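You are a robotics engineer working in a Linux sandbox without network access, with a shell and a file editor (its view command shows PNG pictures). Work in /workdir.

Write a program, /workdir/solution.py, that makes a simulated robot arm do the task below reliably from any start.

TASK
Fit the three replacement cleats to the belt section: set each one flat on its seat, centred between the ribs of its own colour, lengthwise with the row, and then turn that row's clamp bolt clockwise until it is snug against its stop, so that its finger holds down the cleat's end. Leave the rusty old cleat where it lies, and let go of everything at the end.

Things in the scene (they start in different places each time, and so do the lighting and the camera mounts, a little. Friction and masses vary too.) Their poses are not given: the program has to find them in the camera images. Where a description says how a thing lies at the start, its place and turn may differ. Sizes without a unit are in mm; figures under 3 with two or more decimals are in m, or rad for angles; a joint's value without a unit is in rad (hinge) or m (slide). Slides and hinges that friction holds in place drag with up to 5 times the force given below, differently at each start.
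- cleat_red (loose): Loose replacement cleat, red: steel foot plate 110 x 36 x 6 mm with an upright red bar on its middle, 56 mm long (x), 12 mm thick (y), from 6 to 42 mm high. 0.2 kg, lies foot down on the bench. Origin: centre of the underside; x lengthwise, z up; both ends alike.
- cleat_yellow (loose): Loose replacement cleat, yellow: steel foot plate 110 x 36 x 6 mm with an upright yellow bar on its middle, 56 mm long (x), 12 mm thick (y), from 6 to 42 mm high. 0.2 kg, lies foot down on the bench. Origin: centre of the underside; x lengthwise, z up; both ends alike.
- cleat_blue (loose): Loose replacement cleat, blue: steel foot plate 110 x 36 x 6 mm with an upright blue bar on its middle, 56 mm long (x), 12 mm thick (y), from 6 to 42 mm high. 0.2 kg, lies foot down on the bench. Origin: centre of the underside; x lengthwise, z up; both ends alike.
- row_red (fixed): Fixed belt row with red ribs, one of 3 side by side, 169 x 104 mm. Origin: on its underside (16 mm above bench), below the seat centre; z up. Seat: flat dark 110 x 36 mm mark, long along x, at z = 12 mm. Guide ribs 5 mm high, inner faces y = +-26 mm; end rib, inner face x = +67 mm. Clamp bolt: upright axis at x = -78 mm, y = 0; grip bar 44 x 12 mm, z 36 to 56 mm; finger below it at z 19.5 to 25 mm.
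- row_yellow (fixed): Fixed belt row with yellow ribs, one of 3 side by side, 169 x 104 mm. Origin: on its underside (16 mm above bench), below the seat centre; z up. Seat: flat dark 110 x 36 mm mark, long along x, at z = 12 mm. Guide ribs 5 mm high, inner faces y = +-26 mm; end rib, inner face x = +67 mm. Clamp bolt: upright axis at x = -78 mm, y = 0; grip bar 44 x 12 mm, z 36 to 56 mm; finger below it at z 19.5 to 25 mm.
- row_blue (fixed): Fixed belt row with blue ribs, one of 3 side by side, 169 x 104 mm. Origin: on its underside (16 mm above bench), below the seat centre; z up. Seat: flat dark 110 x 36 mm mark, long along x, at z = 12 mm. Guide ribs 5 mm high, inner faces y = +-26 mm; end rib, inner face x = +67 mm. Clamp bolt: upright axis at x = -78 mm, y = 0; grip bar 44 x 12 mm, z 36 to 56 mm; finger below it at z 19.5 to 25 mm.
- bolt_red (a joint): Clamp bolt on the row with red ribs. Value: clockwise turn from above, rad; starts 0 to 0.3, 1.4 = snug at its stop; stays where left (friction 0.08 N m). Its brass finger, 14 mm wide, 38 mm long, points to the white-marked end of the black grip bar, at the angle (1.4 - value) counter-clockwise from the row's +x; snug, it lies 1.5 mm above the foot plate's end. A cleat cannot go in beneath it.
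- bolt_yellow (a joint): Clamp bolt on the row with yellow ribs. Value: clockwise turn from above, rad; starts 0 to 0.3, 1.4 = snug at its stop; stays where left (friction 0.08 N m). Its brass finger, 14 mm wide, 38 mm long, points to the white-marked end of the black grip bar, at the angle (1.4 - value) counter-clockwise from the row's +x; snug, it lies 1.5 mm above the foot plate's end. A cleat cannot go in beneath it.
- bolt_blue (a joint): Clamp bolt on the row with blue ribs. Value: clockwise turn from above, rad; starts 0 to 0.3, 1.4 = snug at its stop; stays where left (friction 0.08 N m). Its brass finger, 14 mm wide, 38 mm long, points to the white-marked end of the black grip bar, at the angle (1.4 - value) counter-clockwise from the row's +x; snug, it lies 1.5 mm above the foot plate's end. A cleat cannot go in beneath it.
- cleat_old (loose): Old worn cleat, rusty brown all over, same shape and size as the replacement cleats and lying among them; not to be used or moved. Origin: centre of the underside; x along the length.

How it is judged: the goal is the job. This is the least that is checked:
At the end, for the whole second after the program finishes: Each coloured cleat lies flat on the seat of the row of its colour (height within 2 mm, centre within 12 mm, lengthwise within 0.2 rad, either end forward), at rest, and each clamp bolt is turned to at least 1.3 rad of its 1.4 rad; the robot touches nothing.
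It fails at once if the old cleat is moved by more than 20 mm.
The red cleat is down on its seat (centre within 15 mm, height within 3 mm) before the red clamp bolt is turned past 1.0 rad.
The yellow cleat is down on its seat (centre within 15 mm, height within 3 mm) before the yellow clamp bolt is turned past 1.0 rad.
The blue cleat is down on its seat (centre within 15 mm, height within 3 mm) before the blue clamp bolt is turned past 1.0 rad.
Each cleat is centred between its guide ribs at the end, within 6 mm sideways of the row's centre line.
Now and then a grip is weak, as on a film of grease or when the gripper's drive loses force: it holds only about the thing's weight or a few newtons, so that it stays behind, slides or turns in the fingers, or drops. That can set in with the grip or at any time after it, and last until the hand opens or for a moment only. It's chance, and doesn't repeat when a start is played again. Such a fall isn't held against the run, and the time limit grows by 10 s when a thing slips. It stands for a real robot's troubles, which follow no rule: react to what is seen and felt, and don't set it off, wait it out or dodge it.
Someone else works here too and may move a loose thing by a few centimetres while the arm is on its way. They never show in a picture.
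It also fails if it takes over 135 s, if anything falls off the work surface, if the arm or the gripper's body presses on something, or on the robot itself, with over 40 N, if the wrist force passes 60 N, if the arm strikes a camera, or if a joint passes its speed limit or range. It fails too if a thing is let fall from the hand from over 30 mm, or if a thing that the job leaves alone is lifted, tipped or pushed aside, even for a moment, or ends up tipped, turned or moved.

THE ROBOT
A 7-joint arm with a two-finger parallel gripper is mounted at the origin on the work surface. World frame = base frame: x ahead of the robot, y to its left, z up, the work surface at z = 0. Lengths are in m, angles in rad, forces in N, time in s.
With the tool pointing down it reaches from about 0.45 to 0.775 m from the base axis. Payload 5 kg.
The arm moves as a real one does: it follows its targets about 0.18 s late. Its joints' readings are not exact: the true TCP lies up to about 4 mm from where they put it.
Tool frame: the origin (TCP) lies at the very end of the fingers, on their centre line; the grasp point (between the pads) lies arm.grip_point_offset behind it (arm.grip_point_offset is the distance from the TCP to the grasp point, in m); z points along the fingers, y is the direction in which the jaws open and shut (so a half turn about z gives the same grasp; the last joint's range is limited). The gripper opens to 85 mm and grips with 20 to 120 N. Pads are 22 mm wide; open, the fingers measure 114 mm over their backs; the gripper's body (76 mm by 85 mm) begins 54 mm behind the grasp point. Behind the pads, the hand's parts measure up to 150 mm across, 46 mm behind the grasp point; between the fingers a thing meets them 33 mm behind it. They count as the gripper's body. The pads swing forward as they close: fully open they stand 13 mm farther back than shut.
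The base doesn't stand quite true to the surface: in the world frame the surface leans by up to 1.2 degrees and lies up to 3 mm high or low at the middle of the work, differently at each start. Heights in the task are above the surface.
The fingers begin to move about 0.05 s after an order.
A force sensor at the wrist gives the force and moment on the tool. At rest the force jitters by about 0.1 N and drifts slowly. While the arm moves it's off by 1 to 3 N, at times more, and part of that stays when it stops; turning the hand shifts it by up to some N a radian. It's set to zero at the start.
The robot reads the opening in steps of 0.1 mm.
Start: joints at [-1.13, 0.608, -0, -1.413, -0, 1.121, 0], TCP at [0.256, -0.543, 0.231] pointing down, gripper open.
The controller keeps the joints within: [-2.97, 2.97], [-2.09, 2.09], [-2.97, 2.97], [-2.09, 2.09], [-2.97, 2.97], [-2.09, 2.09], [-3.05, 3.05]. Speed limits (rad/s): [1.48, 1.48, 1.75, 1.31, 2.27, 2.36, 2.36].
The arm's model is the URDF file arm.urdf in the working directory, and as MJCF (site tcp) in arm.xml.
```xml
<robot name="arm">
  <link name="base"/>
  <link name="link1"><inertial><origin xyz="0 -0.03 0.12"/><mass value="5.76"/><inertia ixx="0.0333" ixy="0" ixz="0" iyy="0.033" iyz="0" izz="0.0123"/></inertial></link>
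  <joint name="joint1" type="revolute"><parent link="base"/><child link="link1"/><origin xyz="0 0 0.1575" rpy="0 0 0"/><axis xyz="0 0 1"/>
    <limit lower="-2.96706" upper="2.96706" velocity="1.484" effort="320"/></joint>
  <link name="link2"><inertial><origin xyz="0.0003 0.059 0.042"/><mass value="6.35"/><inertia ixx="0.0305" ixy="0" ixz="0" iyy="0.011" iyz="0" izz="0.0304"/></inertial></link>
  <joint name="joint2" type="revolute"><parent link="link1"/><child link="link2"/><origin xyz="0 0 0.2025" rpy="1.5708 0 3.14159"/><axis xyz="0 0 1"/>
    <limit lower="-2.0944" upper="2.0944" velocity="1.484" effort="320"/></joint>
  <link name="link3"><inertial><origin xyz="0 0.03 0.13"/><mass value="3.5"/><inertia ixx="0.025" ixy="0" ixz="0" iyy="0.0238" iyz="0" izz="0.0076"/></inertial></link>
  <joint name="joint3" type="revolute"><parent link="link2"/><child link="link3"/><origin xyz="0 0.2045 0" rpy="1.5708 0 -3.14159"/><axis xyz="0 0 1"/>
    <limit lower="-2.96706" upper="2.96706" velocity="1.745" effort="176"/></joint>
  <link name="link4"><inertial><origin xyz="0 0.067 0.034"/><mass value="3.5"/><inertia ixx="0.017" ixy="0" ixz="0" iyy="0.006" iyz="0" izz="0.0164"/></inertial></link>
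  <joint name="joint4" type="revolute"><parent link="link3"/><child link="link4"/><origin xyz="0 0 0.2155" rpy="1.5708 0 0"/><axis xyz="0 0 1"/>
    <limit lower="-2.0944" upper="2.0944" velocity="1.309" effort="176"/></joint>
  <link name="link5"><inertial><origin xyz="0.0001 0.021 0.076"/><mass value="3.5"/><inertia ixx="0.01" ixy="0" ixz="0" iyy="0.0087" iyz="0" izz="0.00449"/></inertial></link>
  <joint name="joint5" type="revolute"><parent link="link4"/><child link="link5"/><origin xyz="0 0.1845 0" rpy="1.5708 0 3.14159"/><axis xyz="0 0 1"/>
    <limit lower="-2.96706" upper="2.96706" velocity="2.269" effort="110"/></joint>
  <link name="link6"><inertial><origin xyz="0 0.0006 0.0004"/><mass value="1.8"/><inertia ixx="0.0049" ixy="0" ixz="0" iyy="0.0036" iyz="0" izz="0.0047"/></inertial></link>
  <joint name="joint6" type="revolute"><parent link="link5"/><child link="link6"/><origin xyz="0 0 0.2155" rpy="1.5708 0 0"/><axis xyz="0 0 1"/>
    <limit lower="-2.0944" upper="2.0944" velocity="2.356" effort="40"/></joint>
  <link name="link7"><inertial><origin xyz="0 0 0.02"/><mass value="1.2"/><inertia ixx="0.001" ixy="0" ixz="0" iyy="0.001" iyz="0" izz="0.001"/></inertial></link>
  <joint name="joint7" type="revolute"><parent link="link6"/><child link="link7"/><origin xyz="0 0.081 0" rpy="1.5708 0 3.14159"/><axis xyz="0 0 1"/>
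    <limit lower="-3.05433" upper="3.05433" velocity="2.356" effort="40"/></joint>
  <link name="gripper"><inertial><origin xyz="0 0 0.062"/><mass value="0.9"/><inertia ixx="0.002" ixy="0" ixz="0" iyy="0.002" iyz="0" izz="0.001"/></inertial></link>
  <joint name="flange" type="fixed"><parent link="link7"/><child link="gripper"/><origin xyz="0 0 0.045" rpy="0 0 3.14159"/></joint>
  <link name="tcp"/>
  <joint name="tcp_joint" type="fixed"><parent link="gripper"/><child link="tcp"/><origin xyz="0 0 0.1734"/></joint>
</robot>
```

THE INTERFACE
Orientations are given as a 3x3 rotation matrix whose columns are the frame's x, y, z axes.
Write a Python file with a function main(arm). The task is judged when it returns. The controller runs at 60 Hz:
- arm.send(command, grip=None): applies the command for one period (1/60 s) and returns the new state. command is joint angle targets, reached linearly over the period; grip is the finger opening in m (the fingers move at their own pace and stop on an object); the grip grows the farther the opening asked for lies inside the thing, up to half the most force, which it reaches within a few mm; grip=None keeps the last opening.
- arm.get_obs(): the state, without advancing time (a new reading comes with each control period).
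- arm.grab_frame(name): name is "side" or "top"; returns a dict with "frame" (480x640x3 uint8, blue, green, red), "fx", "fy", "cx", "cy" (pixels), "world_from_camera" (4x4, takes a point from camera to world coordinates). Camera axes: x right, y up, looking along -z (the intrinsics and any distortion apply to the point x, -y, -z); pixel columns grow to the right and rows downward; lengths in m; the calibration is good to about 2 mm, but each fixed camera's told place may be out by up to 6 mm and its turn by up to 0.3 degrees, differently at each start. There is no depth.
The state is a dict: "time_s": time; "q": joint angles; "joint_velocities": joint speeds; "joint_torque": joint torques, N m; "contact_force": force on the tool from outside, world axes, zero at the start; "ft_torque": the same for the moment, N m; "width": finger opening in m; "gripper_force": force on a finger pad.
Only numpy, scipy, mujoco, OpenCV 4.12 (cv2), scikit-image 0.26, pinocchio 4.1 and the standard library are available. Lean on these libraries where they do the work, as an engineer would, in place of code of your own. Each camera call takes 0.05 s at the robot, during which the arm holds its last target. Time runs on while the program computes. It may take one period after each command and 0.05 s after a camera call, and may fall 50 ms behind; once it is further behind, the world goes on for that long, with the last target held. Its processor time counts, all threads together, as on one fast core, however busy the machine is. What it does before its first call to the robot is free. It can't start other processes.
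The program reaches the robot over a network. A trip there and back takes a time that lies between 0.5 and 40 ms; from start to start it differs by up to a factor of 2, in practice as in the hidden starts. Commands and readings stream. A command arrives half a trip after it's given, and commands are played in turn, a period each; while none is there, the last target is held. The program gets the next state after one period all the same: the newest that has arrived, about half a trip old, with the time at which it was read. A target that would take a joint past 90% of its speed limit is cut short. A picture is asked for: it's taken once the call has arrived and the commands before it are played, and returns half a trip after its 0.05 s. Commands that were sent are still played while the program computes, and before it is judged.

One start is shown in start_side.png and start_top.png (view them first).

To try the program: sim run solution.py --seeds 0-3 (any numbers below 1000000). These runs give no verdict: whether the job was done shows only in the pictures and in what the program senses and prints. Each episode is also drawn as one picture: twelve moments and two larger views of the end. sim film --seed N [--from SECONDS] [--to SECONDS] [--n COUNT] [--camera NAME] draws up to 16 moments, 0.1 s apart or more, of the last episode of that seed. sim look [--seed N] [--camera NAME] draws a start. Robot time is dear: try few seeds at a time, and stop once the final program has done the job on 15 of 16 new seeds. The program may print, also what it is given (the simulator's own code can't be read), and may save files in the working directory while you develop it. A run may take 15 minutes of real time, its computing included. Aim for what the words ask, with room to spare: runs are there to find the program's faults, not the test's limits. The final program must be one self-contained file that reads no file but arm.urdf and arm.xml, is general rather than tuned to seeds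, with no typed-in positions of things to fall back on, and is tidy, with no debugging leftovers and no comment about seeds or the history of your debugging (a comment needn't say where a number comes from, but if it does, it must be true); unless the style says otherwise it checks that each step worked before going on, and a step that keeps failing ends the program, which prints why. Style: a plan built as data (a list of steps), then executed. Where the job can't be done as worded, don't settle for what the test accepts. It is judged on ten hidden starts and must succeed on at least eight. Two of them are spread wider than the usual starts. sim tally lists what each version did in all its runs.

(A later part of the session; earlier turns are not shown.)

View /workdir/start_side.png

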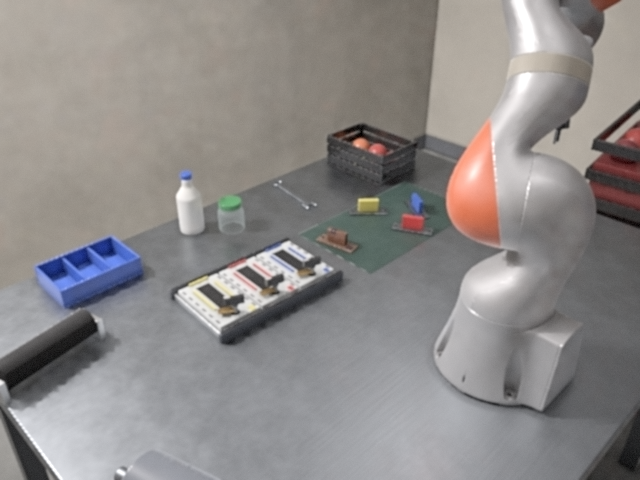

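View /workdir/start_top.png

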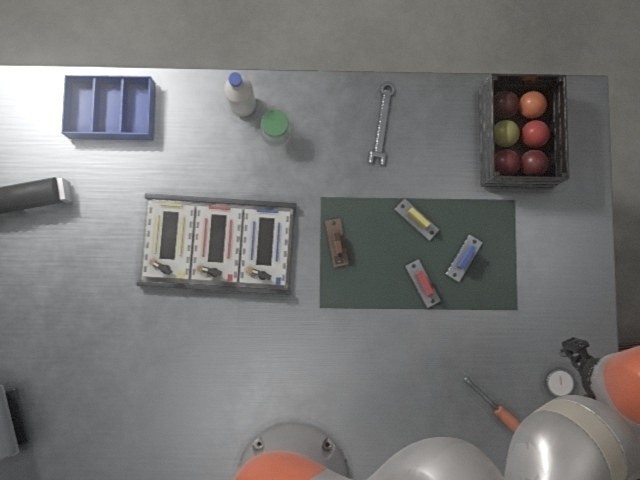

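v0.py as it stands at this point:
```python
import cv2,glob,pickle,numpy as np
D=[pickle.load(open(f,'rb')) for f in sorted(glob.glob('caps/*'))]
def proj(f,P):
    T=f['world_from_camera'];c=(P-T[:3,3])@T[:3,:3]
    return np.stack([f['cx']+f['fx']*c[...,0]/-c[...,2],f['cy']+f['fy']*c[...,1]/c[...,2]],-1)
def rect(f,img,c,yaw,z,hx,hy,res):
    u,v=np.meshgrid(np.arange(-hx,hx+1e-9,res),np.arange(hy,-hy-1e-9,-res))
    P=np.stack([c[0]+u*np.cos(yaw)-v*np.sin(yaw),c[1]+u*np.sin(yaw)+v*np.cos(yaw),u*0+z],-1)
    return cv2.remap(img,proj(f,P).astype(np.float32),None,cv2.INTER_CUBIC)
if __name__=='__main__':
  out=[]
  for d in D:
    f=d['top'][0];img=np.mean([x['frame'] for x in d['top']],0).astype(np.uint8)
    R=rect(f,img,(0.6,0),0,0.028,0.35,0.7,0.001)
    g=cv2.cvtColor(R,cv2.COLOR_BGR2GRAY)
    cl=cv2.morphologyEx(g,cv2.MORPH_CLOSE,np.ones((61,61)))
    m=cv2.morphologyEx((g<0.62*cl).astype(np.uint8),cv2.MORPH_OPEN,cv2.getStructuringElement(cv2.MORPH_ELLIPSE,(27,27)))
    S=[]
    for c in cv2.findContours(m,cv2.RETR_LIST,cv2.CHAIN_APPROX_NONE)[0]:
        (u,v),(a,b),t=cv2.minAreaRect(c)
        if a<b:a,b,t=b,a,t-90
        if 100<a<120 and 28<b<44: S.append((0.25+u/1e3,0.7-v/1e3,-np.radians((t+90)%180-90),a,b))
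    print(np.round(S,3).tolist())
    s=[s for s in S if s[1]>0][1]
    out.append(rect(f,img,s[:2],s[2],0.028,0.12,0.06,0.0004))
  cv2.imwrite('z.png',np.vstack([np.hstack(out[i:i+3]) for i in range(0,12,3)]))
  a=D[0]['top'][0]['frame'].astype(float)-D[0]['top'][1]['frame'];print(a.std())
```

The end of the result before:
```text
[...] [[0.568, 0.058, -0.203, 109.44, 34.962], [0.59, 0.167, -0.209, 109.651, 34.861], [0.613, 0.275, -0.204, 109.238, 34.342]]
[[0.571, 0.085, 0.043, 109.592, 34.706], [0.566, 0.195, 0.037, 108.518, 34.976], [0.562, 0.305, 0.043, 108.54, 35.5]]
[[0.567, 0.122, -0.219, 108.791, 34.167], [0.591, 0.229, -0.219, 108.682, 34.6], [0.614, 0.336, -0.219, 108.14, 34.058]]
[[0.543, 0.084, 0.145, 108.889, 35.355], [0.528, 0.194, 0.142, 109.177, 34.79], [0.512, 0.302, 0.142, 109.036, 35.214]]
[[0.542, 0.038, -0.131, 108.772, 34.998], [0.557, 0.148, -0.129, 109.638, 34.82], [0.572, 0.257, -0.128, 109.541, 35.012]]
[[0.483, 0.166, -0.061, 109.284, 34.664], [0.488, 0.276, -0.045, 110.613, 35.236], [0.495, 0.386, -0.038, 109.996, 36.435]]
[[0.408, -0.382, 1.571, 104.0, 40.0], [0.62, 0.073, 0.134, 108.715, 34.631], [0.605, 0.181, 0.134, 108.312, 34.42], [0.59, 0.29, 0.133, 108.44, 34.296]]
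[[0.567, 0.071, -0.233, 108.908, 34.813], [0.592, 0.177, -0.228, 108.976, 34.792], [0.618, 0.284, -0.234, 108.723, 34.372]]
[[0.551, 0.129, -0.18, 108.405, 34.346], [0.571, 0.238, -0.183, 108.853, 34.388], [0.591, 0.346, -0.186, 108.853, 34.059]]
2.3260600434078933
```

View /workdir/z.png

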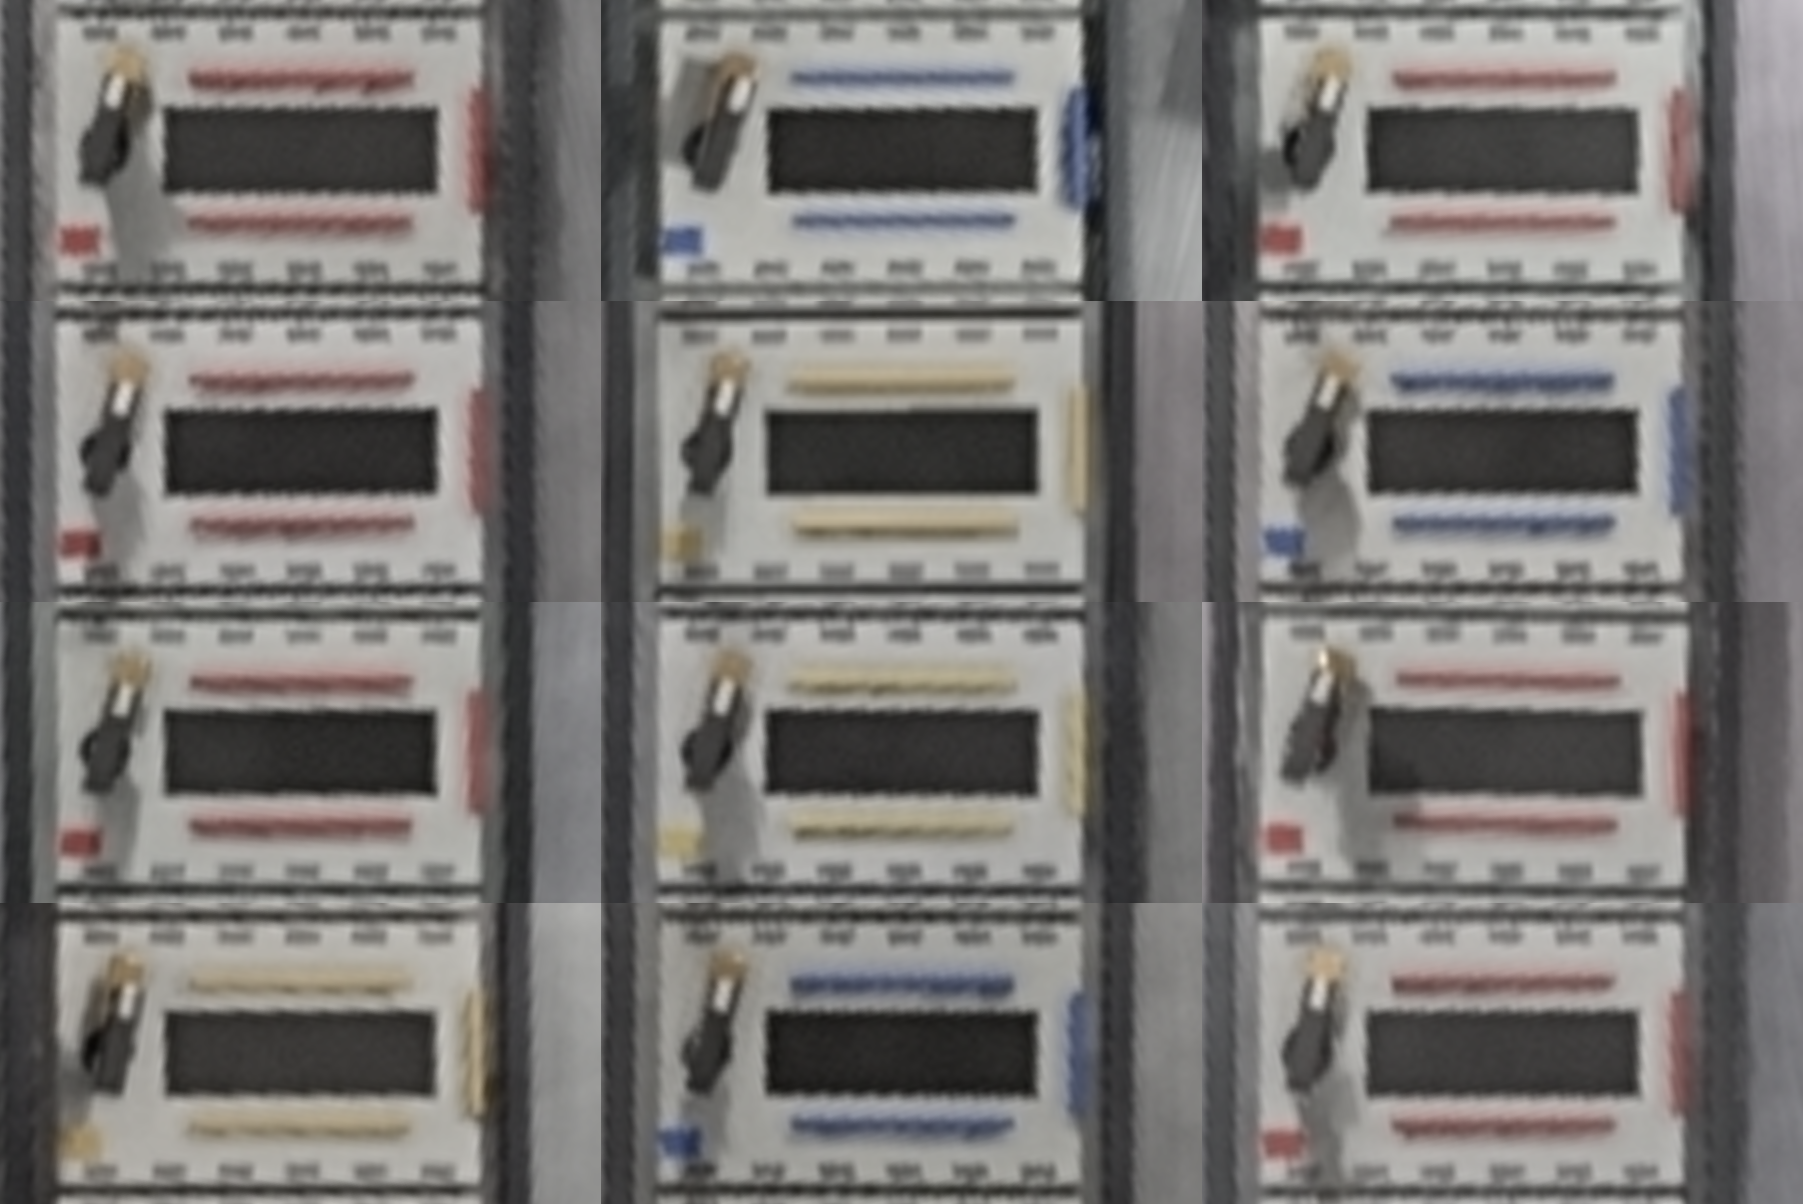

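```bash
cd /workdir; cat > v1.py <<'E'
from v0 import *
out=[]
for d in D:
    f=d['top'][0];img=np.mean([x['frame'] for x in d['top']],0).astype(np.uint8)
    R=rect(f,img,(0.6,0),0,0.024,0.3,0.7,0.002)
    h,s,v=cv2.split(cv2.cvtColor(R,cv2.COLOR_BGR2HSV));ch=R.max(2).astype(int)-R.min(2)
    for n,h0 in (('red',0),('yellow',25),('blue',112)):
        dh=np.abs((h.astype(int)-h0+90)%180-90)
        m=((dh<(7 if n=='red' else 10))&(ch>45)).astype(np.uint8)
        for c in cv2.findContours(m,cv2.RETR_EXTERNAL,cv2.CHAIN_APPROX_NONE)[0]:
            (u,vv),(a,b),t=cv2.minAreaRect(c)
            if a<b:a,b,t=b,a,t-90
            p=(0.3+u*.002,0.7-vv*.002)
            if 22<a<35 and 4<b<14 and p[1]<0.05 and .4<p[0]<.73:
                i,j=int(vv),int(u)
                print(n,np.round(p,3),round(a*2),round(b*2),h[i,j],s[i,j],v[i,j],ch[i,j])
                out.append(rect(f,img,p,-np.radians(t),0.006,0.075,0.035,0.0005))
out+= [out[0]*0]*(-len(out)%6)
cv2.imwrite('z.png',np.vstack([np.hstack(out[i:i+6]) for i in range(0,len(out),6)]))
E
python3 v1.py
```

View /workdir/z.png

```text
red [ 0.435 -0.134] 53 12 0 121 146 69
yellow [ 0.429 -0.409] 51 15 25 92 171 62
blue [ 0.464 -0.525] 47 9 113 119 116 54
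red [ 0.596 -0.326] 54 16 0 128 160 80
yellow [ 0.423 -0.233] 51 11 26 85 187 62
blue [ 0.558 -0.391] 52 13 112 123 143 69
red [ 0.424 -0.156] 53 12 0 121 147 70
yellow [ 0.579 -0.419] 52 11 22 89 177 62
blue [ 0.542 -0.147] 51 11 113 118 145 67
red [ 0.625 -0.343] 52 13 0 124 130 63
yellow [ 0.48  -0.313] 51 10 22 94 168 62
blue [ 0.598 -0.103] 49 10 114 116 127 58
red [ 0.446 -0.403] 54 12 0 126 132 65
yellow [ 0.617 -0.316] 54 10 21 96 168 63
red [ 0.582 -0.375] 56 13 0 126 142 70
yellow [ 0.513 -0.011] 51 12 22 92 186 67
blue [ 0.586 -0.25 ] 45 9 112 111 126 55
red [ 0.407 -0.395] 50 14 0 101 156 62
yellow [ 0.559 -0.114] 50 12 25 89 174 61
red [ 0.438 -0.155] 53 12 0 126 146 72
yellow [ 0.541 -0.274] 51 13 24 97 166 63
blue [ 0.639 -0.092] 50 13 113 126 134 66
red [ 0.412 -0.148] 51 10 0 105 148 61
yellow [ 0.533 -0.41 ] 51 15 23 93 167 61
yellow [ 0.618 -0.18 ] 52 13 21 103 168 68
red [ 0.492 -0.219] 49 10 1 122 115 55
yellow [ 0.625 -0.115] 48 9 27 89 164 57
red [ 0.464 -0.055] 50 10 0 112 139 61
blue [ 0.478 -0.268] 48 9 112 112 127 56
```

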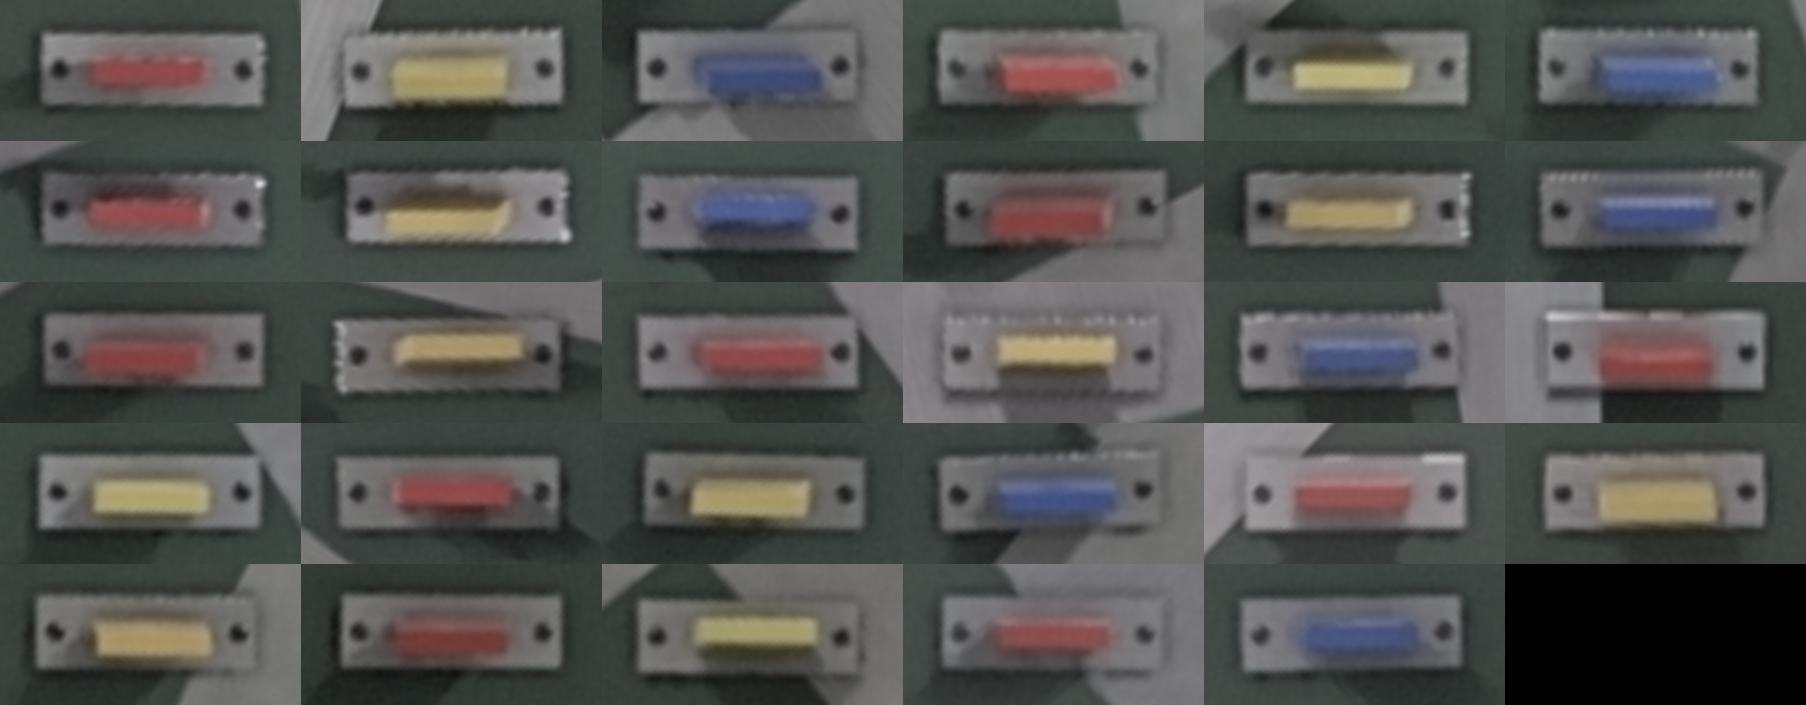

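```bash
cd /workdir; mkdir -p src logs; cat > src/a_head.py <<'E'
"""Fit three cleats to their rows of the belt section and clamp them.

The top camera finds the rows, cleats and bolts. Its calibration and the arm's
readings are too coarse for the seats, so the fingertips first feel for the
belt; that gives the bench's plane and the camera's offset from the arm.

Poses are (x, y, height, yaw) in the bench frame, whose z = 0 is the surface.
The job is the list of steps made by build_plan(), which execute() carries out.
"""
from dataclasses import dataclass
from typing import Callable, Optional

import cv2
import mujoco
import numpy as np
from scipy.spatial.transform import Rotation

# The things, in m and rad. Heights are above the bench.
HUES = {"red": 0, "yellow": 24, "blue": 113}    # OpenCV's scale, 0 to 180
PLATE_LENGTH, PLATE_WIDTH, PLATE_TOP = 0.110, 0.036, 0.006
BAR_LENGTH, BAR_WIDTH, BAR_TOP = 0.056, 0.012, 0.042
HOLE_X = 0.046          # the plate's two dark holes, measured in the pictures
SEAT_TOP = 0.028
RIB_Y, END_RIB_X, RIB_HEIGHT = 0.026, 0.067, 0.005
BOLT_X, BOLT_TOP = -0.078, 0.072
BOLT_STOP = 1.4

# The robot.
PERIOD = 1 / 60
JOINT_RANGE = np.array([2.97, 2.09, 2.97, 2.09, 2.97, 2.09, 3.05])
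JOINT_SPEED = np.array([1.48, 1.48, 1.75, 1.31, 2.27, 2.36, 2.36])
PAD_WIDTH = 0.022


class StepFailed(Exception):
    """A step did not have the effect it should have had."""


def wrap(angle, period=2 * np.pi):
    return (angle + period / 2) % period - period / 2


def heading(yaw):
    return np.array([np.cos(yaw), np.sin(yaw)])


@dataclass
class Place:
    """A position and heading in the bench's plane."""
    xy: np.ndarray
    yaw: float

    def point(self, x=0.0, y=0.0):
        return self.xy + x * heading(self.yaw) + y * heading(self.yaw + np.pi / 2)

    def local(self, xy):
        offset = np.asarray(xy) - self.xy
        return np.array([offset @ heading(self.yaw), offset @ heading(self.yaw + np.pi / 2)])


E
cat > src/b_vision.py <<'E'
# ---------------------------------------------------------------- seeing

class View:
    """A picture from the top camera, read in bench coordinates."""

    WORK_AREA = Place(np.array([0.57, 0.0]), 0.0), 0.30, 0.70   # all that the arm reaches

    def __init__(self, shot, bench, shift):
        self.shot = shot
        self.image = shot["frame"]
        self.camera = np.linalg.inv(bench) @ shot["world_from_camera"]
        self.camera[:2, 3] += shift

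    def sample(self, xy, height):
        """Colours at a 2-D array of points that lie at the given height."""
        points = np.dstack([xy, np.full(xy.shape[:2], height)]).astype(np.float32)
        rays = cv2.transform(points, np.linalg.inv(self.camera)[:3])
        columns = self.shot["cx"] - self.shot["fx"] * rays[..., 0] / rays[..., 2]
        rows = self.shot["cy"] + self.shot["fy"] * rays[..., 1] / rays[..., 2]
        return cv2.remap(self.image, columns.astype(np.float32), rows.astype(np.float32),
                         cv2.INTER_CUBIC, borderMode=cv2.BORDER_REPLICATE)

    def patch(self, place, half_x, half_y, height, step):
        """The picture as from straight above, and each of its pixels' position."""
        x, y = np.meshgrid(np.arange(-half_x, half_x + step / 2, step),
                           np.arange(-half_y, half_y + step / 2, step))
        xy = place.point(x[..., None], y[..., None])
        return self.sample(xy, height), xy

    def rows(self):
        """The belt's empty seats, as {colour: Place}."""
        image, xy = self.patch(*self.WORK_AREA, SEAT_TOP, 0.002)
        grey = cv2.cvtColor(image, cv2.COLOR_BGR2GRAY)
        surround = cv2.morphologyEx(grey, cv2.MORPH_CLOSE, np.ones((31, 31)))
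        disc = cv2.getStructuringElement(cv2.MORPH_ELLIPSE, (13, 13))
        rows = {}
        for darkness in (0.6, 0.5, 0.7, 0.4):
            dark = cv2.morphologyEx(np.uint8(grey < darkness * surround), cv2.MORPH_OPEN, disc)
            for place, length, width in blobs(dark, xy):
                if abs(length - PLATE_LENGTH) < 0.012 and abs(width - PLATE_WIDTH) < 0.008:
                    colour = self.rib_colour(place)
                    if colour and colour not in rows:
                        rows[colour] = self.refine_seat(place)
            if len(rows) == len(HUES):
                return self.line_up(rows)
        raise StepFailed(f"found only these rows: {sorted(rows)}")

    def rib_colour(self, seat):
        """The colour of the ribs on both sides of a seat, or None."""
        x = np.linspace(-0.035, 0.035, 15)[None, :, None]
        y = np.array([-1, 1])[:, None, None] * (RIB_Y + 0.003)
        ribs = np.uint8(self.sample(seat.point(x, y), SEAT_TOP + RIB_HEIGHT).mean(1, keepdims=True))
        return next((c for c in HUES if colour_mask(ribs, c, 18, 16).all()), None)

    def refine_seat(self, seat):
        """Centre a seat between its edges, which are where brightness changes fastest."""
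        step = 0.0005
        image, _ = self.patch(seat, 0.062, 0.023, SEAT_TOP, step)
        grey = image.mean(2)
        ny, nx = grey.shape
        centre = []
        for profile in (grey[ny // 4:-ny // 4].mean(0), grey[:, nx // 5:-nx // 5].mean(1)):
            slope = np.gradient(profile)
            at = (np.arange(len(slope)) - (len(slope) - 1) / 2) * step
            edges = [np.average(at, weights=np.maximum(s - s.max() / 2, 0)) for s in (slope, -slope)]
            centre.append(np.mean(edges))
        return Place(seat.point(*centre), seat.yaw)

    def line_up(self, rows):
        """Give all rows the heading square to their line, pointing away from the bolts."""
        centres = np.array([row.xy for row in rows.values()])
        across = np.linalg.svd(centres - centres.mean(0))[2][0]
        yaw = np.arctan2(across[1], across[0]) + np.pi / 2

        def end_rib_pixels(yaw):
            ends = {c: Place(Place(row.xy, yaw).point(END_RIB_X + 0.003), yaw) for c, row in rows.items()}
            return sum(colour_mask(self.patch(end, 0.003, 0.02, SEAT_TOP + RIB_HEIGHT, 0.002)[0],
                                   c, 18, 16).sum() for c, end in ends.items())

        yaw = wrap(max(yaw, yaw + np.pi, key=end_rib_pixels))
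        return {colour: Place(row.xy, yaw) for colour, row in rows.items()}

    def cleat(self, colour, rows):
        """Where a cleat stands upright, on the bench or the belt, or None."""
        image, xy = self.patch(*self.WORK_AREA, BAR_TOP - 0.012, 0.002)
        found = []
        for chroma in (40, 28):
            for bar, length, width in blobs(colour_mask(image, colour, chroma, 11), xy):
                if 0.040 < length < 0.076 and 0.006 < width < 0.032:
                    base = support_height(bar.xy, rows)
                    bar.xy = self.at_height(bar.xy, BAR_TOP - 0.012, base + BAR_TOP - 0.012)
                    found.append(self.plate_holes(bar, base))
            contrast, place = max(found, key=lambda f: f[0], default=(0.0, None))
            if contrast > 0.12:
                return place
        return None

    def at_height(self, xy, old, new):
        """Slide a point along its line of sight from one height to another."""
        eye = self.camera[:3, 3]
        return eye[:2] + (xy - eye[:2]) * (eye[2] - new) / (eye[2] - old)

    def plate_holes(self, bar, base):
        """The best pair of holes at a bar's ends: their contrast, and the plate's Place."""
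        image, xy = self.patch(bar, 0.066, 0.022, base + PLATE_TOP, 0.001)
        grey = cv2.GaussianBlur(np.log(image.mean(2) + 5).astype(np.float32), (0, 0), 1.2)
        ring = np.zeros((15, 15), np.uint8)
        cv2.circle(ring, (7, 7), 7, 1)
        depth = cv2.erode(grey, ring) - grey
        depth[:7], depth[-7:] = 0, 0
        holes, contrast = [], []
        for end in (np.s_[:, 8:33], np.s_[:, -33:-8]):
            peak = np.unravel_index(depth[end].argmax(), depth[end].shape)
            near = np.linalg.norm(xy - xy[end][peak], axis=2) < 0.0055
            weights = np.maximum(np.percentile(grey[near], 60) - grey[near], 1e-6)
            holes.append(np.average(xy[near], axis=0, weights=weights))
            contrast.append(depth[end][peak])
        span = holes[1] - holes[0]
        fits = abs(np.linalg.norm(span) - 2 * HOLE_X) < 0.005
        return min(contrast) * fits, Place(np.mean(holes, 0), np.arctan2(span[1], span[0]))

    def bolt_turn(self, row):
        """A bolt's turn, from where its black grip bar and the white mark on it point."""
        turns = np.arange(-0.3, BOLT_STOP + 0.3, 0.01)
        yaws = row.yaw + BOLT_STOP - turns
        along, across = heading(yaws).T[:, None], heading(yaws + np.pi / 2).T[:, None]

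        def brightness(xs, ys):
            x, y = (grid.reshape(1, -1, 1) for grid in np.meshgrid(xs, ys))
            return self.sample(row.point(BOLT_X) + x * along + y * across, BOLT_TOP).min(2).mean(1)

        mark = np.linspace(0.011, 0.019, 5)
        flanks = np.maximum(brightness(mark, [-0.0055]), brightness(mark, [0.0055]))
        tail = brightness(-mark, [-0.004, 0.0, 0.004])
        score = 2 * brightness(mark, [-0.001, 0.001]) - flanks - tail
        return np.average(turns, weights=np.maximum(score - 0.8 * score.max(), 0))


def colour_mask(image, colour, min_chroma, hue_range):
    hue, saturation, value = cv2.split(cv2.cvtColor(image, cv2.COLOR_BGR2HSV).astype(np.int32))
    return np.uint8((abs(wrap(hue - HUES[colour], 180)) < hue_range)
                    & (saturation * value > 255 * min_chroma))


def blobs(mask, xy):
    """Place, length and width of the rectangle around each blob of a mask."""
    for outline in cv2.findContours(mask, cv2.RETR_LIST, cv2.CHAIN_APPROX_SIMPLE)[0]:
        if cv2.contourArea(outline) > 20:
            points = np.float32(1000 * xy[outline[:, 0, 1], outline[:, 0, 0]])
            centre, (a, b), degrees = cv2.minAreaRect(points)
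            yaw = np.radians(degrees if a > b else degrees + 90)
            yield Place(np.array(centre) / 1000, yaw), max(a, b) / 1000, min(a, b) / 1000


def support_height(xy, rows):
    """Height of what a cleat at xy stands on: the belt or the bench."""
    on_belt = any((abs(row.local(xy)) < (0.095, 0.062)).all() for row in rows.values())
    return SEAT_TOP if on_belt else 0.0


E
cat src/a_head.py src/b_vision.py > vis.py
cat > v2.py <<'E'
from vis import *
import glob,pickle,time
for f in sorted(glob.glob('caps/*')):
    d=pickle.load(open(f,'rb'))
    for s in d['top'][:2]:
        v=View(s,np.eye(4),np.zeros(2));t=time.process_time();rows=v.rows();t1=time.process_time()
        C={c:v.cleat(c,rows) for c in HUES};t2=time.process_time()
        r0=rows['red']
        print('%.3f'%r0.yaw,[np.round(r0.local(rows[c].xy)*1e3,1).tolist() for c in ('yellow','blue')],[None if p is None else (*np.round(p.xy*1e3,1).tolist(),round(float(p.yaw),3)) for p in C.values()],np.round([v.bolt_turn(r) for r in rows.values()],2),'%.2f %.2f'%(t1-t,t2-t1))
E
python3 v2.py
```

```text
-0.246 [[-0.0, -110.6], [-0.0, 110.9]] [(435.0, -133.4, 1.416), (429.5, -408.5, 0.383), (463.3, -522.4, 2.509)] [0.25 0.09 0.16] 0.11 0.05
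-0.246 [[-0.1, -110.7], [-0.1, 110.9]] [(435.1, -133.4, 1.416), (429.5, -408.6, 0.384), (463.3, -522.5, 2.51)] [0.25 0.09 0.16] 0.02 0.05
0.223 [[0.0, 219.9], [0.0, 109.9]] [(593.5, -324.7, 2.982), (421.4, -230.8, 0.826), (555.0, -389.2, 2.81)] [0.08 0.25 0.35] 0.02 0.06
0.223 [[0.0, 220.0], [0.0, 109.9]] [(593.4, -324.7, 2.981), (421.5, -230.8, 0.826), (555.0, -389.2, 2.812)] [0.08 0.25 0.35] 0.03 0.06
-0.114 [[-0.1, -110.2], [-0.1, 110.6]] [(423.0, -154.7, 1.194), (576.8, -416.0, 1.244), (540.0, -146.5, 2.131)] [0.1  0.1  0.26] 0.02 0.05
-0.114 [[-0.1, -110.1], [-0.1, 110.6]] [(423.0, -154.7, 1.192), (576.7, -415.9, 1.242), (540.0, -146.5, 2.131)] [0.1  0.1  0.26] 0.02 0.06
-0.206 [[0.0, 110.8], [0.0, -110.7]] [(624.1, -342.1, 1.129), (479.7, -312.0, 1.43), (596.3, -103.2, 0.476)] [0.15 0.1  0.16] 0.02 0.06
-0.206 [[0.0, 110.8], [0.0, -110.6]] [(624.1, -342.0, 1.13), (479.7, -312.0, 1.431), (596.4, -103.2, 0.475)] [0.15 0.11 0.16] 0.02 0.06
0.040 [[0.1, -110.2], [-0.0, -220.2]] [(446.7, -401.9, 0.98), (614.9, -315.8, 1.817), (563.8, -215.2, 0.895)] [ 0.14 -0.    0.16] 0.02 0.06
0.039 [[0.1, -110.2], [-0.0, -220.2]] [(446.5, -401.9, 0.979), (615.0, -315.8, 1.816), (563.8, -215.2, 0.896)] [ 0.14 -0.    0.16] 0.02 0.06
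-0.214 [[-0.0, 221.0], [-0.1, 109.7]] [(580.5, -374.5, 2.514), (512.4, -12.4, 2.892), (583.8, -249.1, 2.989)] [0.23 0.25 0.31] 0.03 0.06
-0.214 [[-0.0, 221.0], [-0.0, 109.7]] [(580.5, -374.5, 2.512), (512.5, -12.3, 2.891), (583.8, -249.0, 2.989)] [0.23 0.25 0.31] 0.03 0.06
0.141 [[0.1, 111.0], [0.1, -110.1]] [(406.5, -394.9, 3.134), (558.1, -113.8, 0.997), (374.8, -272.9, 2.06)] [0.27 0.15 0.28] 0.03 0.06
0.141 [[0.2, 111.0], [0.2, -110.1]] [(406.6, -395.0, 3.134), (558.1, -113.8, 0.996), (374.9, -272.9, 2.059)] [0.27 0.15 0.28] 0.02 0.06
-0.136 [[0.0, -110.7], [-0.0, -221.2]] [(437.5, -153.9, 2.19), (540.5, -272.9, 1.048), (637.9, -92.8, 0.737)] [ 0.02  0.09 -0.03] 0.02 0.06
-0.136 [[0.0, -110.7], [-0.0, -221.2]] [(437.5, -153.9, 2.19), (540.6, -273.0, 1.051), (637.9, -92.7, 0.738)] [ 0.02  0.09 -0.03] 0.02 0.06
-0.059 [[0.0, 110.2], [0.0, -110.3]] [(411.7, -147.4, 0.795), (532.6, -409.4, 0.104), (467.5, -1.2, 2.519)] [0.3  0.18 0.11] 0.02 0.06
-0.059 [[-0.0, 110.2], [-0.0, -110.3]] [(411.6, -147.4, 0.795), (532.7, -409.3, 0.104), (467.4, -1.2, 2.519)] [0.3  0.18 0.11] 0.02 0.06
Traceback (most recent call last):
  File "/workdir/v2.py", line 6, in <module>
    v=View(s,np.eye(4),np.zeros(2));t=time.process_time();rows=v.rows();t1=time.process_time()
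                                                               ~~~~~~^^
  File "/workdir/vis.py", line 106, in rows
    raise StepFailed(f"found only these rows: {sorted(rows)}")
vis.StepFailed: found only these rows: ['red', 'yellow']
```

```bash
cd /workdir; cat > v3.py <<'E'
from vis import *
import glob,pickle,time
for f in sorted(glob.glob('caps/*')):
    d=pickle.load(open(f,'rb'))
    v=View(d['top'][0],np.eye(4),np.zeros(2))
    image, xy = v.patch(*v.WORK_AREA, SEAT_TOP, 0.002)
    grey = cv2.cvtColor(image, cv2.COLOR_BGR2GRAY)
    surround = cv2.morphologyEx(grey, cv2.MORPH_CLOSE, np.ones((31, 31)))
    dark = cv2.morphologyEx(np.uint8(grey < .6 * surround), cv2.MORPH_OPEN, cv2.getStructuringElement(cv2.MORPH_ELLIPSE, (13, 13)))
    for seat,l,w in blobs(dark,xy):
        if abs(l-.11)<.02 and abs(w-.036)<.012:
            x = np.linspace(-0.035, 0.035, 15)[None, :, None]
            y = np.array([-1, 1])[:, None, None] * (RIB_Y + 0.003)
            ribs = np.uint8(v.sample(seat.point(x, y), SEAT_TOP + RIB_HEIGHT).mean(1, keepdims=True))
            print(f[-8:],round(l,3),round(w,3),round(seat.yaw,2),cv2.cvtColor(ribs,cv2.COLOR_BGR2HSV).tolist(),v.rib_colour(seat))
E
python3 v3.py
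```

```text
9723.pkl 0.109 0.035 2.9 [[[113, 53, 125]], [[113, 53, 111]]] blue
9723.pkl 0.109 0.034 2.9 [[[2, 75, 133]], [[3, 74, 121]]] red
9723.pkl 0.108 0.035 2.9 [[[25, 51, 176]], [[25, 50, 169]]] yellow
9723.pkl 0.119 0.041 1.38 [[[178, 31, 125]], [[150, 2, 135]]] None
9782.pkl 0.108 0.034 0.22 [[[27, 48, 180]], [[27, 49, 176]]] yellow
9782.pkl 0.107 0.034 0.22 [[[112, 48, 117]], [[112, 46, 127]]] blue
9782.pkl 0.107 0.034 0.23 [[[4, 64, 136]], [[4, 60, 144]]] red
6382.pkl 0.097 0.038 1.75 [[[15, 7, 75]], [[140, 10, 80]]] None
6382.pkl 0.108 0.035 3.03 [[[113, 50, 143]], [[112, 50, 133]]] blue
6382.pkl 0.108 0.035 3.04 [[[3, 61, 142]], [[3, 65, 133]]] red
6382.pkl 0.108 0.035 3.04 [[[23, 47, 189]], [[23, 47, 178]]] yellow
6389.pkl 0.109 0.035 2.93 [[[22, 50, 185]], [[21, 51, 181]]] yellow
6389.pkl 0.109 0.035 2.94 [[[2, 58, 131]], [[2, 66, 116]]] red
6389.pkl 0.109 0.035 2.94 [[[115, 48, 116]], [[114, 58, 105]]] blue
6454.pkl 0.109 0.035 0.05 [[[2, 74, 124]], [[2, 65, 148]]] red
6454.pkl 0.109 0.034 0.05 [[[21, 54, 174]], [[21, 53, 177]]] yellow
6454.pkl 0.108 0.034 0.05 [[[113, 52, 98]], [[113, 49, 110]]] blue
6563.pkl 0.092 0.046 3.14 [[[113, 121, 141]], [[112, 124, 140]]] blue
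6563.pkl 0.108 0.034 2.93 [[[22, 51, 191]], [[22, 53, 178]]] yellow
6563.pkl 0.108 0.034 2.92 [[[113, 44, 138]], [[113, 48, 116]]] blue
6563.pkl 0.109 0.034 2.92 [[[2, 67, 140]], [[2, 73, 125]]] red
0702.pkl 0.109 0.035 0.14 [[[26, 51, 174]], [[26, 48, 186]]] yellow
0702.pkl 0.108 0.035 0.14 [[[3, 74, 121]], [[3, 63, 141]]] red
0702.pkl 0.108 0.035 0.14 [[[113, 56, 96]], [[113, 45, 113]]] blue
0711.pkl 0.109 0.035 3.01 [[[1, 68, 138]], [[1, 71, 130]]] red
0711.pkl 0.109 0.034 3.01 [[[22, 50, 178]], [[23, 48, 169]]] yellow
0711.pkl 0.108 0.035 3.01 [[[115, 62, 116]], [[114, 63, 101]]] blue
0956.pkl 0.127 0.036 1.77 [[[165, 11, 91]], [[15, 8, 62]]] None
0956.pkl 0.092 0.038 0.0 [[[113, 137, 110]], [[135, 14, 113]]] None
0956.pkl 0.093 0.032 0.05 [[[113, 132, 112]], [[113, 141, 107]]] blue
0956.pkl 0.092 0.03 3.12 [[[113, 138, 113]], [[113, 131, 115]]] blue
0956.pkl 0.107 0.035 3.1 [[[24, 49, 183]], [[22, 51, 175]]] yellow
0956.pkl 0.109 0.035 3.11 [[[3, 57, 143]], [[2, 62, 127]]] red
0956.pkl 0.107 0.035 3.08 [[[113, 38, 121]], [[113, 45, 103]]] blue
1323.pkl 0.106 0.034 0.13 [[[116, 39, 99]], [[114, 32, 120]]] None
1323.pkl 0.108 0.034 0.14 [[[21, 56, 160]], [[20, 53, 170]]] yellow
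1323.pkl 0.108 0.034 0.14 [[[4, 67, 107]], [[5, 59, 125]]] red
1323.pkl 0.1 0.038 1.57 [[[1, 80, 99]], [[30, 2, 113]]] None
4795.pkl 0.098 0.044 0.0 [[[113, 124, 142]], [[113, 126, 150]]] blue
4795.pkl 0.098 0.044 3.14 [[[113, 130, 143]], [[113, 127, 142]]] blue
4795.pkl 0.109 0.034 2.91 [[[4, 69, 118]], [[4, 74, 100]]] red
4795.pkl 0.108 0.035 2.91 [[[113, 53, 120]], [[113, 58, 101]]] blue
4795.pkl 0.108 0.035 2.91 [[[27, 50, 162]], [[27, 49, 151]]] yellow
4909.pkl 0.108 0.034 2.96 [[[26, 42, 186]], [[27, 45, 182]]] yellow
4909.pkl 0.108 0.035 2.96 [[[2, 54, 137]], [[2, 62, 123]]] red
4909.pkl 0.108 0.034 2.96 [[[113, 43, 125]], [[113, 51, 110]]] blue
```

```bash
cd /workdir; python3 - <<'E'
s=open('src/b_vision.py').read()
a=s.index('    def rows(self):');b=s.index('    def refine_seat')
s=s[:a]+'''    def rows(self):
        """The belt's three empty seats, as {colour: Place}."""
        image, xy = self.patch(*self.WORK_AREA, SEAT_TOP, 0.002)
        grey = cv2.cvtColor(image, cv2.COLOR_BGR2GRAY)
        surround = cv2.morphologyEx(grey, cv2.MORPH_CLOSE, np.ones((31, 31)))
        disc = cv2.getStructuringElement(cv2.MORPH_ELLIPSE, (13, 13))
        seats = []
        for darkness in (0.55, 0.45, 0.65, 0.35):
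            dark = cv2.morphologyEx(np.uint8(grey < darkness * surround), cv2.MORPH_OPEN, disc)
            seats += [place for place, length, width in blobs(dark, xy)
                      if abs(length - PLATE_LENGTH) < 0.010 and abs(width - PLATE_WIDTH) < 0.007]
            for middle in seats:
                trio = [next((s for s in seats if np.linalg.norm(s.xy - middle.point(0, y)) < 0.012), None)
                        for y in (-ROW_PITCH, 0.0, ROW_PITCH)]
                if all(trio):
                    return self.name_rows([self.refine_seat(seat) for seat in trio])
        raise StepFailed("the belt's three seats are not in the picture")

    def name_rows(self, seats):
        """Tell three neighbouring seats apart by their ribs, and find their common heading."""
        def tint(place, x, y, colour):
            xy = place.point(*(grid[..., None] for grid in np.meshgrid(x, y)))
            pixels = self.sample(xy, SEAT_TOP + RIB_HEIGHT).mean((0, 1))
            pure = cv2.cvtColor(np.uint8([[[HUES[colour], 255, 255]]]), cv2.COLOR_HSV2BGR)[0, 0]
            return pixels @ (pure - pure.mean())

        spread = np.linspace(-0.02, 0.02, 9)
        guides, end = [-RIB_Y - 0.003, RIB_Y + 0.003], [END_RIB_X + 0.003]
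        colours = max(permutations(HUES), key=lambda order: sum(
            tint(seat, spread, guides, colour) for seat, colour in zip(seats, order)))
        across = seats[2].xy - seats[0].xy
        square = np.arctan2(across[1], across[0]) + np.pi / 2
        yaw = max(square, square + np.pi, key=lambda yaw: sum(
            tint(Place(seat.xy, yaw), end, spread, colour) for seat, colour in zip(seats, colours)))
        return {colour: Place(seat.xy, wrap(yaw)) for seat, colour in zip(seats, colours)}

'''+s[b:]
a=s.index('    def line_up');b=s.index('    def cleat(')
s=s[:a]+s[b:]
open('src/b_vision.py','w').write(s)
s=open('src/a_head.py').read()
s=s.replace("SEAT_TOP = 0.028\n","SEAT_TOP = 0.028\nROW_PITCH = 0.110       # measured in the pictures\n").replace("from typing","from itertools import permutations\nfrom typing")
open('src/a_head.py','w').write(s)
E
cat src/a_head.py src/b_vision.py > vis.py; sed -i 's/\[:2\]:/[:1]:/; s/print(.%.3f.%r0.yaw,/print(list(rows),"%.3f"%r0.yaw,/' v2.py; python3 v2.py
cat > src/c_robot.py <<'E'
# ---------------------------------------------------------------- moving

class Robot:
    """Moves the tool, pointing square at the bench, and feels for contact."""

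    FREE_JOINTS = [0, 1, 3, 4, 5, 6]    # the third joint stays put, which keeps the elbow up

    def __init__(self, arm):
        self.arm = arm
        self.model = mujoco.MjModel.from_xml_path("arm.xml")
        self.data = mujoco.MjData(self.model)
        self.bench = np.eye(4)
        self.state = arm.get_obs()
        self.q = np.array(self.state["q"])
        self.grip = self.state["width"]
        self.home = self.pose_of(self.q)

    def forward(self, q):
        self.data.qpos[:] = q
        mujoco.mj_kinematics(self.model, self.data)
        return self.data.site_xpos[0].copy(), self.data.site_xmat[0].reshape(3, 3).copy()

    def pose_of(self, q):
        """The tool's pose. Its yaw counts whole turns, so that it fixes the last joint."""
        position, turn = self.forward(q)
        axis = self.bench[:3, :3].T @ turn[:, 0]
        rough = q[0] - q[6]
        yaw = rough + wrap(np.arctan2(axis[1], axis[0]) - rough)
        return np.append(self.bench[:3, :3].T @ (position - self.bench[:3, 3]), yaw)

    @property
    def pose(self):
        return self.pose_of(self.state["q"])

    @property
    def target(self):
        return self.pose_of(self.q)

    @property
    def force(self):
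        return np.array(self.state["contact_force"])

    def solve(self, pose, q):
        """Joint angles for a pose, by Newton's method from the nearby angles q."""
        position = self.bench[:3, :3] @ pose[:3] + self.bench[:3, 3]
        c, s = heading(pose[3])
        turn = self.bench[:3, :3] @ np.array([[c, s, 0], [s, -c, 0], [0, 0, -1]])
        q, jacobian = q.copy(), np.zeros((6, 7))
        for _ in range(20):
            at, turned = self.forward(q)
            error = np.append(position - at, cv2.Rodrigues(turn @ turned.T)[0])
            if np.linalg.norm(error) < 2e-5 and (abs(q) < JOINT_RANGE - 0.02).all():
                return q
            mujoco.mj_comPos(self.model, self.data)
            mujoco.mj_jacSite(self.model, self.data, jacobian[:3], jacobian[3:], 0)
            q[self.FREE_JOINTS] += np.linalg.solve(jacobian[:, self.FREE_JOINTS], error)
        raise StepFailed(f"the pose {np.round(pose, 3)} is out of reach")

    def send(self, q):
        self.q = q
        self.state = self.arm.send(q, grip=self.grip)

    def wait(self, seconds):
        for _ in range(round(seconds / PERIOD)):
            self.send(self.q)

    def settle(self):
        """Wait until the arm has caught up with its target."""
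        self.wait(0.1)
        for _ in range(60):
            if abs(self.state["joint_velocities"]).max() < 0.01:
                break
            self.send(self.q)

    def move(self, goal, speed=0.8, accel=2.5):
        """Move smoothly to a pose, on an arc about the base."""
        def polar(pose):
            return np.array([np.hypot(*pose[:2]), np.arctan2(pose[1], pose[0]), *pose[2:]])

        start, end = polar(self.target), polar(goal)
        shares = np.linspace(0, 1, 21)
        poses = [np.array([*(r * heading(a)), z, yaw]) for r, a, z, yaw in np.linspace(start, end, len(shares))]
        path = [self.q]
        for pose in poses[1:]:
            path.append(self.solve(pose, path[-1]))
        length = np.linalg.norm(np.diff(poses, axis=0)[:, :3], axis=1).sum()
        rates = abs(np.diff(path, axis=0)).max(0) / shares[1]
        duration = max(np.pi / 2 * (rates / (0.75 * JOINT_SPEED)).max(), np.pi / 2 * length / speed,
                       np.pi * np.sqrt(length / accel / 2), np.pi * np.sqrt(rates.max() / 12), 0.15)
        phases = np.linspace(0, np.pi, int(duration / PERIOD) + 2)[1:]
        for q in CubicSpline(shares, path)((1 - np.cos(phases)) / 2):
            self.send(q)

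    def feel(self, direction, distance, speed=0.012, threshold=5.0):
        """Creep along a direction. Returns the pose of contact, or None if there was none."""
        self.settle()
        start, rest = self.target, self.force
        step = np.append(direction, 0.0)
        for travel in np.arange(0, distance + 0.3 * speed, speed * PERIOD):
            self.send(self.solve(start + min(travel, distance) * step, self.q))
            if (rest - self.force) @ direction > threshold:
                contact = self.pose
                self.send(self.solve(contact, self.q))
                return contact
        return None


E
sed -i 's/from scipy.spatial.transform import Rotation/from scipy.interpolate import CubicSpline/' src/a_head.py
cat > src/log.py <<'E'

import pickle as _p, time as _t
class _Rec:
    def __init__(s,arm): s.a=arm;s.L=[];s.F=[];s.grip_point_offset=arm.grip_point_offset
    def get_obs(s): return s.a.get_obs()
    def send(s,q,grip=None):
        o=s.a.send(q,grip=grip);s.L.append((np.array(q),grip,o));return o
    def grab_frame(s,n):
        f=s.a.grab_frame(n);s.F.append((s.L[-1][2]['time_s'] if s.L else 0,n,f));return f
_main=main
def main(arm):
    r=_Rec(arm)
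    try:_main(r)
    finally:
        n='logs/%d.pkl'%(_t.time()*1000%1e9);print(n);_p.dump((r.L,r.F),open(n,'wb'))
E
cat > src/exp1.py <<'E'
def main(arm):
    R=Robot(arm);v=View(arm.grab_frame('top'),R.bench,np.zeros(2));rows=v.rows()
    print(R.home,R.forward(R.q)[1].round(2),rows)
    row=list(rows.values())[1]
    yaw=R.home[3]+wrap(row.yaw-R.home[3],np.pi)
    def P(n,p=None): print('%.2f'%R.state['time_s'],n,None if p is None else (np.round(row.local(p[:2])*1e3,2),round(p[2]*1e3,2)),R.force.round(1),R.state['width'])
    R.grip=0.0
    R.move(np.array([*row.point(0.02),0.12,yaw]));R.move(np.array([*row.point(0.02),0.045,yaw]))
    c=R.feel(np.array([0,0,-1.]),0.04);P('z',c);R.wait(0.5);P('after',R.pose)
    h=c[2]+0.002
    R.move(np.array([*row.point(0.02),h,yaw]))
    for sg in (1,-1):
        c=R.feel(np.append(heading(row.yaw+sg*np.pi/2),0),0.04);P('y',c);R.wait(0.3)
        R.move(np.array([*row.point(0.02),h,yaw]))
    R.move(np.array([*row.point(0.04),h,yaw]))
    c=R.feel(np.append(heading(row.yaw),0),0.04);P('x',c);R.wait(0.3)
    R.move(np.array([*row.point(0.04),h,yaw]));R.move(np.array([*row.point(0.04),.12,yaw]))
    R.settle();arm.grab_frame('top');arm.grab_frame('side')
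    p=v.cleat('red',rows);y2=yaw+wrap(p.yaw-yaw,np.pi);R.grip=0.045
    R.move(np.array([*p.xy,.12,y2]));R.settle();arm.grab_frame('top');arm.grab_frame('side')
    R.move(np.array([*p.xy,.02,y2]));R.settle();P('pre');R.grip=0;R.wait(1);P('gr')
    R.move(np.array([*p.xy,.11,y2]));R.wait(.6);P('lift');arm.grab_frame('top');arm.grab_frame('side')
    R.move(np.array([*row.xy,.11,yaw]));R.wait(.6);P('over');arm.grab_frame('top');arm.grab_frame('side')
    R.move(np.array([*row.xy,.065,yaw]));c=R.feel(np.array([0,0,-1.]),0.04);P('z',c);R.wait(.3);R.grip=0.04;R.wait(.6)
    R.move(np.array([*row.xy,.12,yaw]));R.move(R.home);R.settle();arm.grab_frame('top')
E
cat src/a_head.py src/b_vision.py src/c_robot.py src/exp1.py src/log.py > exp.py; sim run exp.py --seeds 0
```

```text
['blue', 'red', 'yellow'] -0.246 [[-0.1, -110.7], [-0.1, 110.9]] [(435.0, -133.4, 1.416), (429.5, -408.5, 0.383), (463.3, -522.4, 2.509)] [0.25 0.09 0.16] 0.10 0.13
['red', 'blue', 'yellow'] 0.223 [[0.0, 219.9], [0.0, 109.9]] [(593.5, -324.7, 2.982), (421.4, -230.8, 0.826), (555.0, -389.2, 2.81)] [0.35 0.25 0.08] 0.02 0.06
['blue', 'red', 'yellow'] -0.114 [[-0.1, -110.1], [-0.1, 110.6]] [(423.0, -154.7, 1.194), (576.8, -416.0, 1.244), (540.0, -146.5, 2.131)] [0.1  0.1  0.26] 0.02 0.05
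['yellow', 'red', 'blue'] -0.206 [[0.0, 110.8], [0.0, -110.7]] [(624.1, -342.1, 1.129), (479.7, -312.0, 1.43), (596.3, -103.2, 0.476)] [0.15 0.1  0.16] 0.02 0.04
['blue', 'yellow', 'red'] 0.039 [[0.0, -110.8], [-0.0, -220.7]] [(446.7, -401.9, 0.98), (614.9, -315.8, 1.817), (563.8, -215.2, 0.895)] [ 0.16 -0.    0.14] 0.02 0.05
['yellow', 'blue', 'red'] -0.214 [[0.0, 220.7], [-0.1, 109.7]] [(580.5, -374.5, 2.514), (512.4, -12.4, 2.892), (583.8, -249.1, 2.989)] [0.23 0.25 0.31] 0.02 0.05
['blue', 'red', 'yellow'] 0.141 [[0.1, 111.4], [0.1, -110.1]] [(406.5, -394.9, 3.134), (558.1, -113.8, 0.997), (374.8, -272.9, 2.06)] [0.28 0.15 0.28] 0.02 0.06
['red', 'yellow', 'blue'] -0.136 [[0.0, -110.7], [0.0, -221.2]] [(437.5, -153.9, 2.19), (540.5, -272.9, 1.048), (637.9, -92.8, 0.737)] [ 0.02  0.09 -0.03] 0.02 0.05
['yellow', 'red', 'blue'] -0.059 [[0.0, 110.2], [0.0, -110.3]] [(411.7, -147.4, 0.795), (532.6, -409.4, 0.104), (467.5, -1.2, 2.519)] [0.3  0.18 0.11] 0.02 0.05
['red', 'yellow', 'blue'] 0.138 [[0.0, 109.7], [0.0, 219.4]] [(439.4, -392.1, 1.375), (616.1, -180.8, 0.454), (546.1, -395.2, 0.891)] [0.03 0.06 0.33] 0.02 0.05
['red', 'blue', 'yellow'] -0.233 [[-0.0, -219.7], [0.0, -110.1]] [(490.7, -218.8, 0.659), (622.7, -115.1, 2.443), (409.0, -360.7, 1.198)] [0.04 0.05 0.19] 0.02 0.05
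['yellow', 'red', 'blue'] -0.180 [[0.2, 110.9], [0.2, -110.3]] [(464.1, -55.7, 0.89), (370.8, -346.9, 2.23), (478.2, -266.6, 2.333)] [0.09 0.11 0.12] 0.02 0.05
seed 0: ran (27.27 s)
  peaks (forces smoothed over 0.04 s; joint_speed as a share of its limit): {'wrist_N': 41.63, 'joint_speed': 0.74}
  printed:
    [ 0.25599589 -0.54264042  0.23132272 -1.13000703] [[ 0.43 -0.9   0.  ]
     [-0.9  -0.43 -0.  ]
     [ 0.   -0.   -1.  ]] {'blue': Place(xy=array([0.55669092, 0.31305592]), yaw=np.float64(-0.24573558708490495)), 'red': Place(xy=array([0.52976508, 0.20546316]), yaw=np.float64(-0.24573558708490495)), 'yellow': Place(xy=array([0.50279054, 0.09814588]), yaw=np.float64(-0.24573558708490495))}
    4.28 z (array([2.001e+01, 1.000e-02]), np.float64(32.71)) [-6.4 -1.8 24.6] 0.0
    4.78 after (array([1.999e+01, 1.000e-02]), np.float64(32.8)) [-2.4 -0.5  4.3] -0.0
    6.88 y (array([19.98, 18.  ]), np.float64(34.69)) [-2.2 -6.9  1.8] -0.0
    9.80 y (array([ 20.01, -21.41]), np.float64(34.72)) [ 0.6  7.2 -2.8] -0.0
    12.15 x (array([ 5.09e+01, -2.00e-02]), np.float64(34.67)) [-7.4  2.1  1.1] 0.0
    16.13 pre None [ 0.2 -0.1 -0. ] 0.045018
    17.13 gr None [-0.5  0.2  9.1] 0.010824
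    18.17 lift None [ 0.6  0.2 -2.7] 0.010824
    19.88 over None [-0.8  0.  -2.5] 0.010824
    22.08 z (array([-0.05, -0.04]), np.float64(52.23)) [-2.9 -0.6  7.2] 0.010824
    logs/219274062.pkl
seed 0 drawn, picture: /workdir/pics/film_13_0.png
1 run
```

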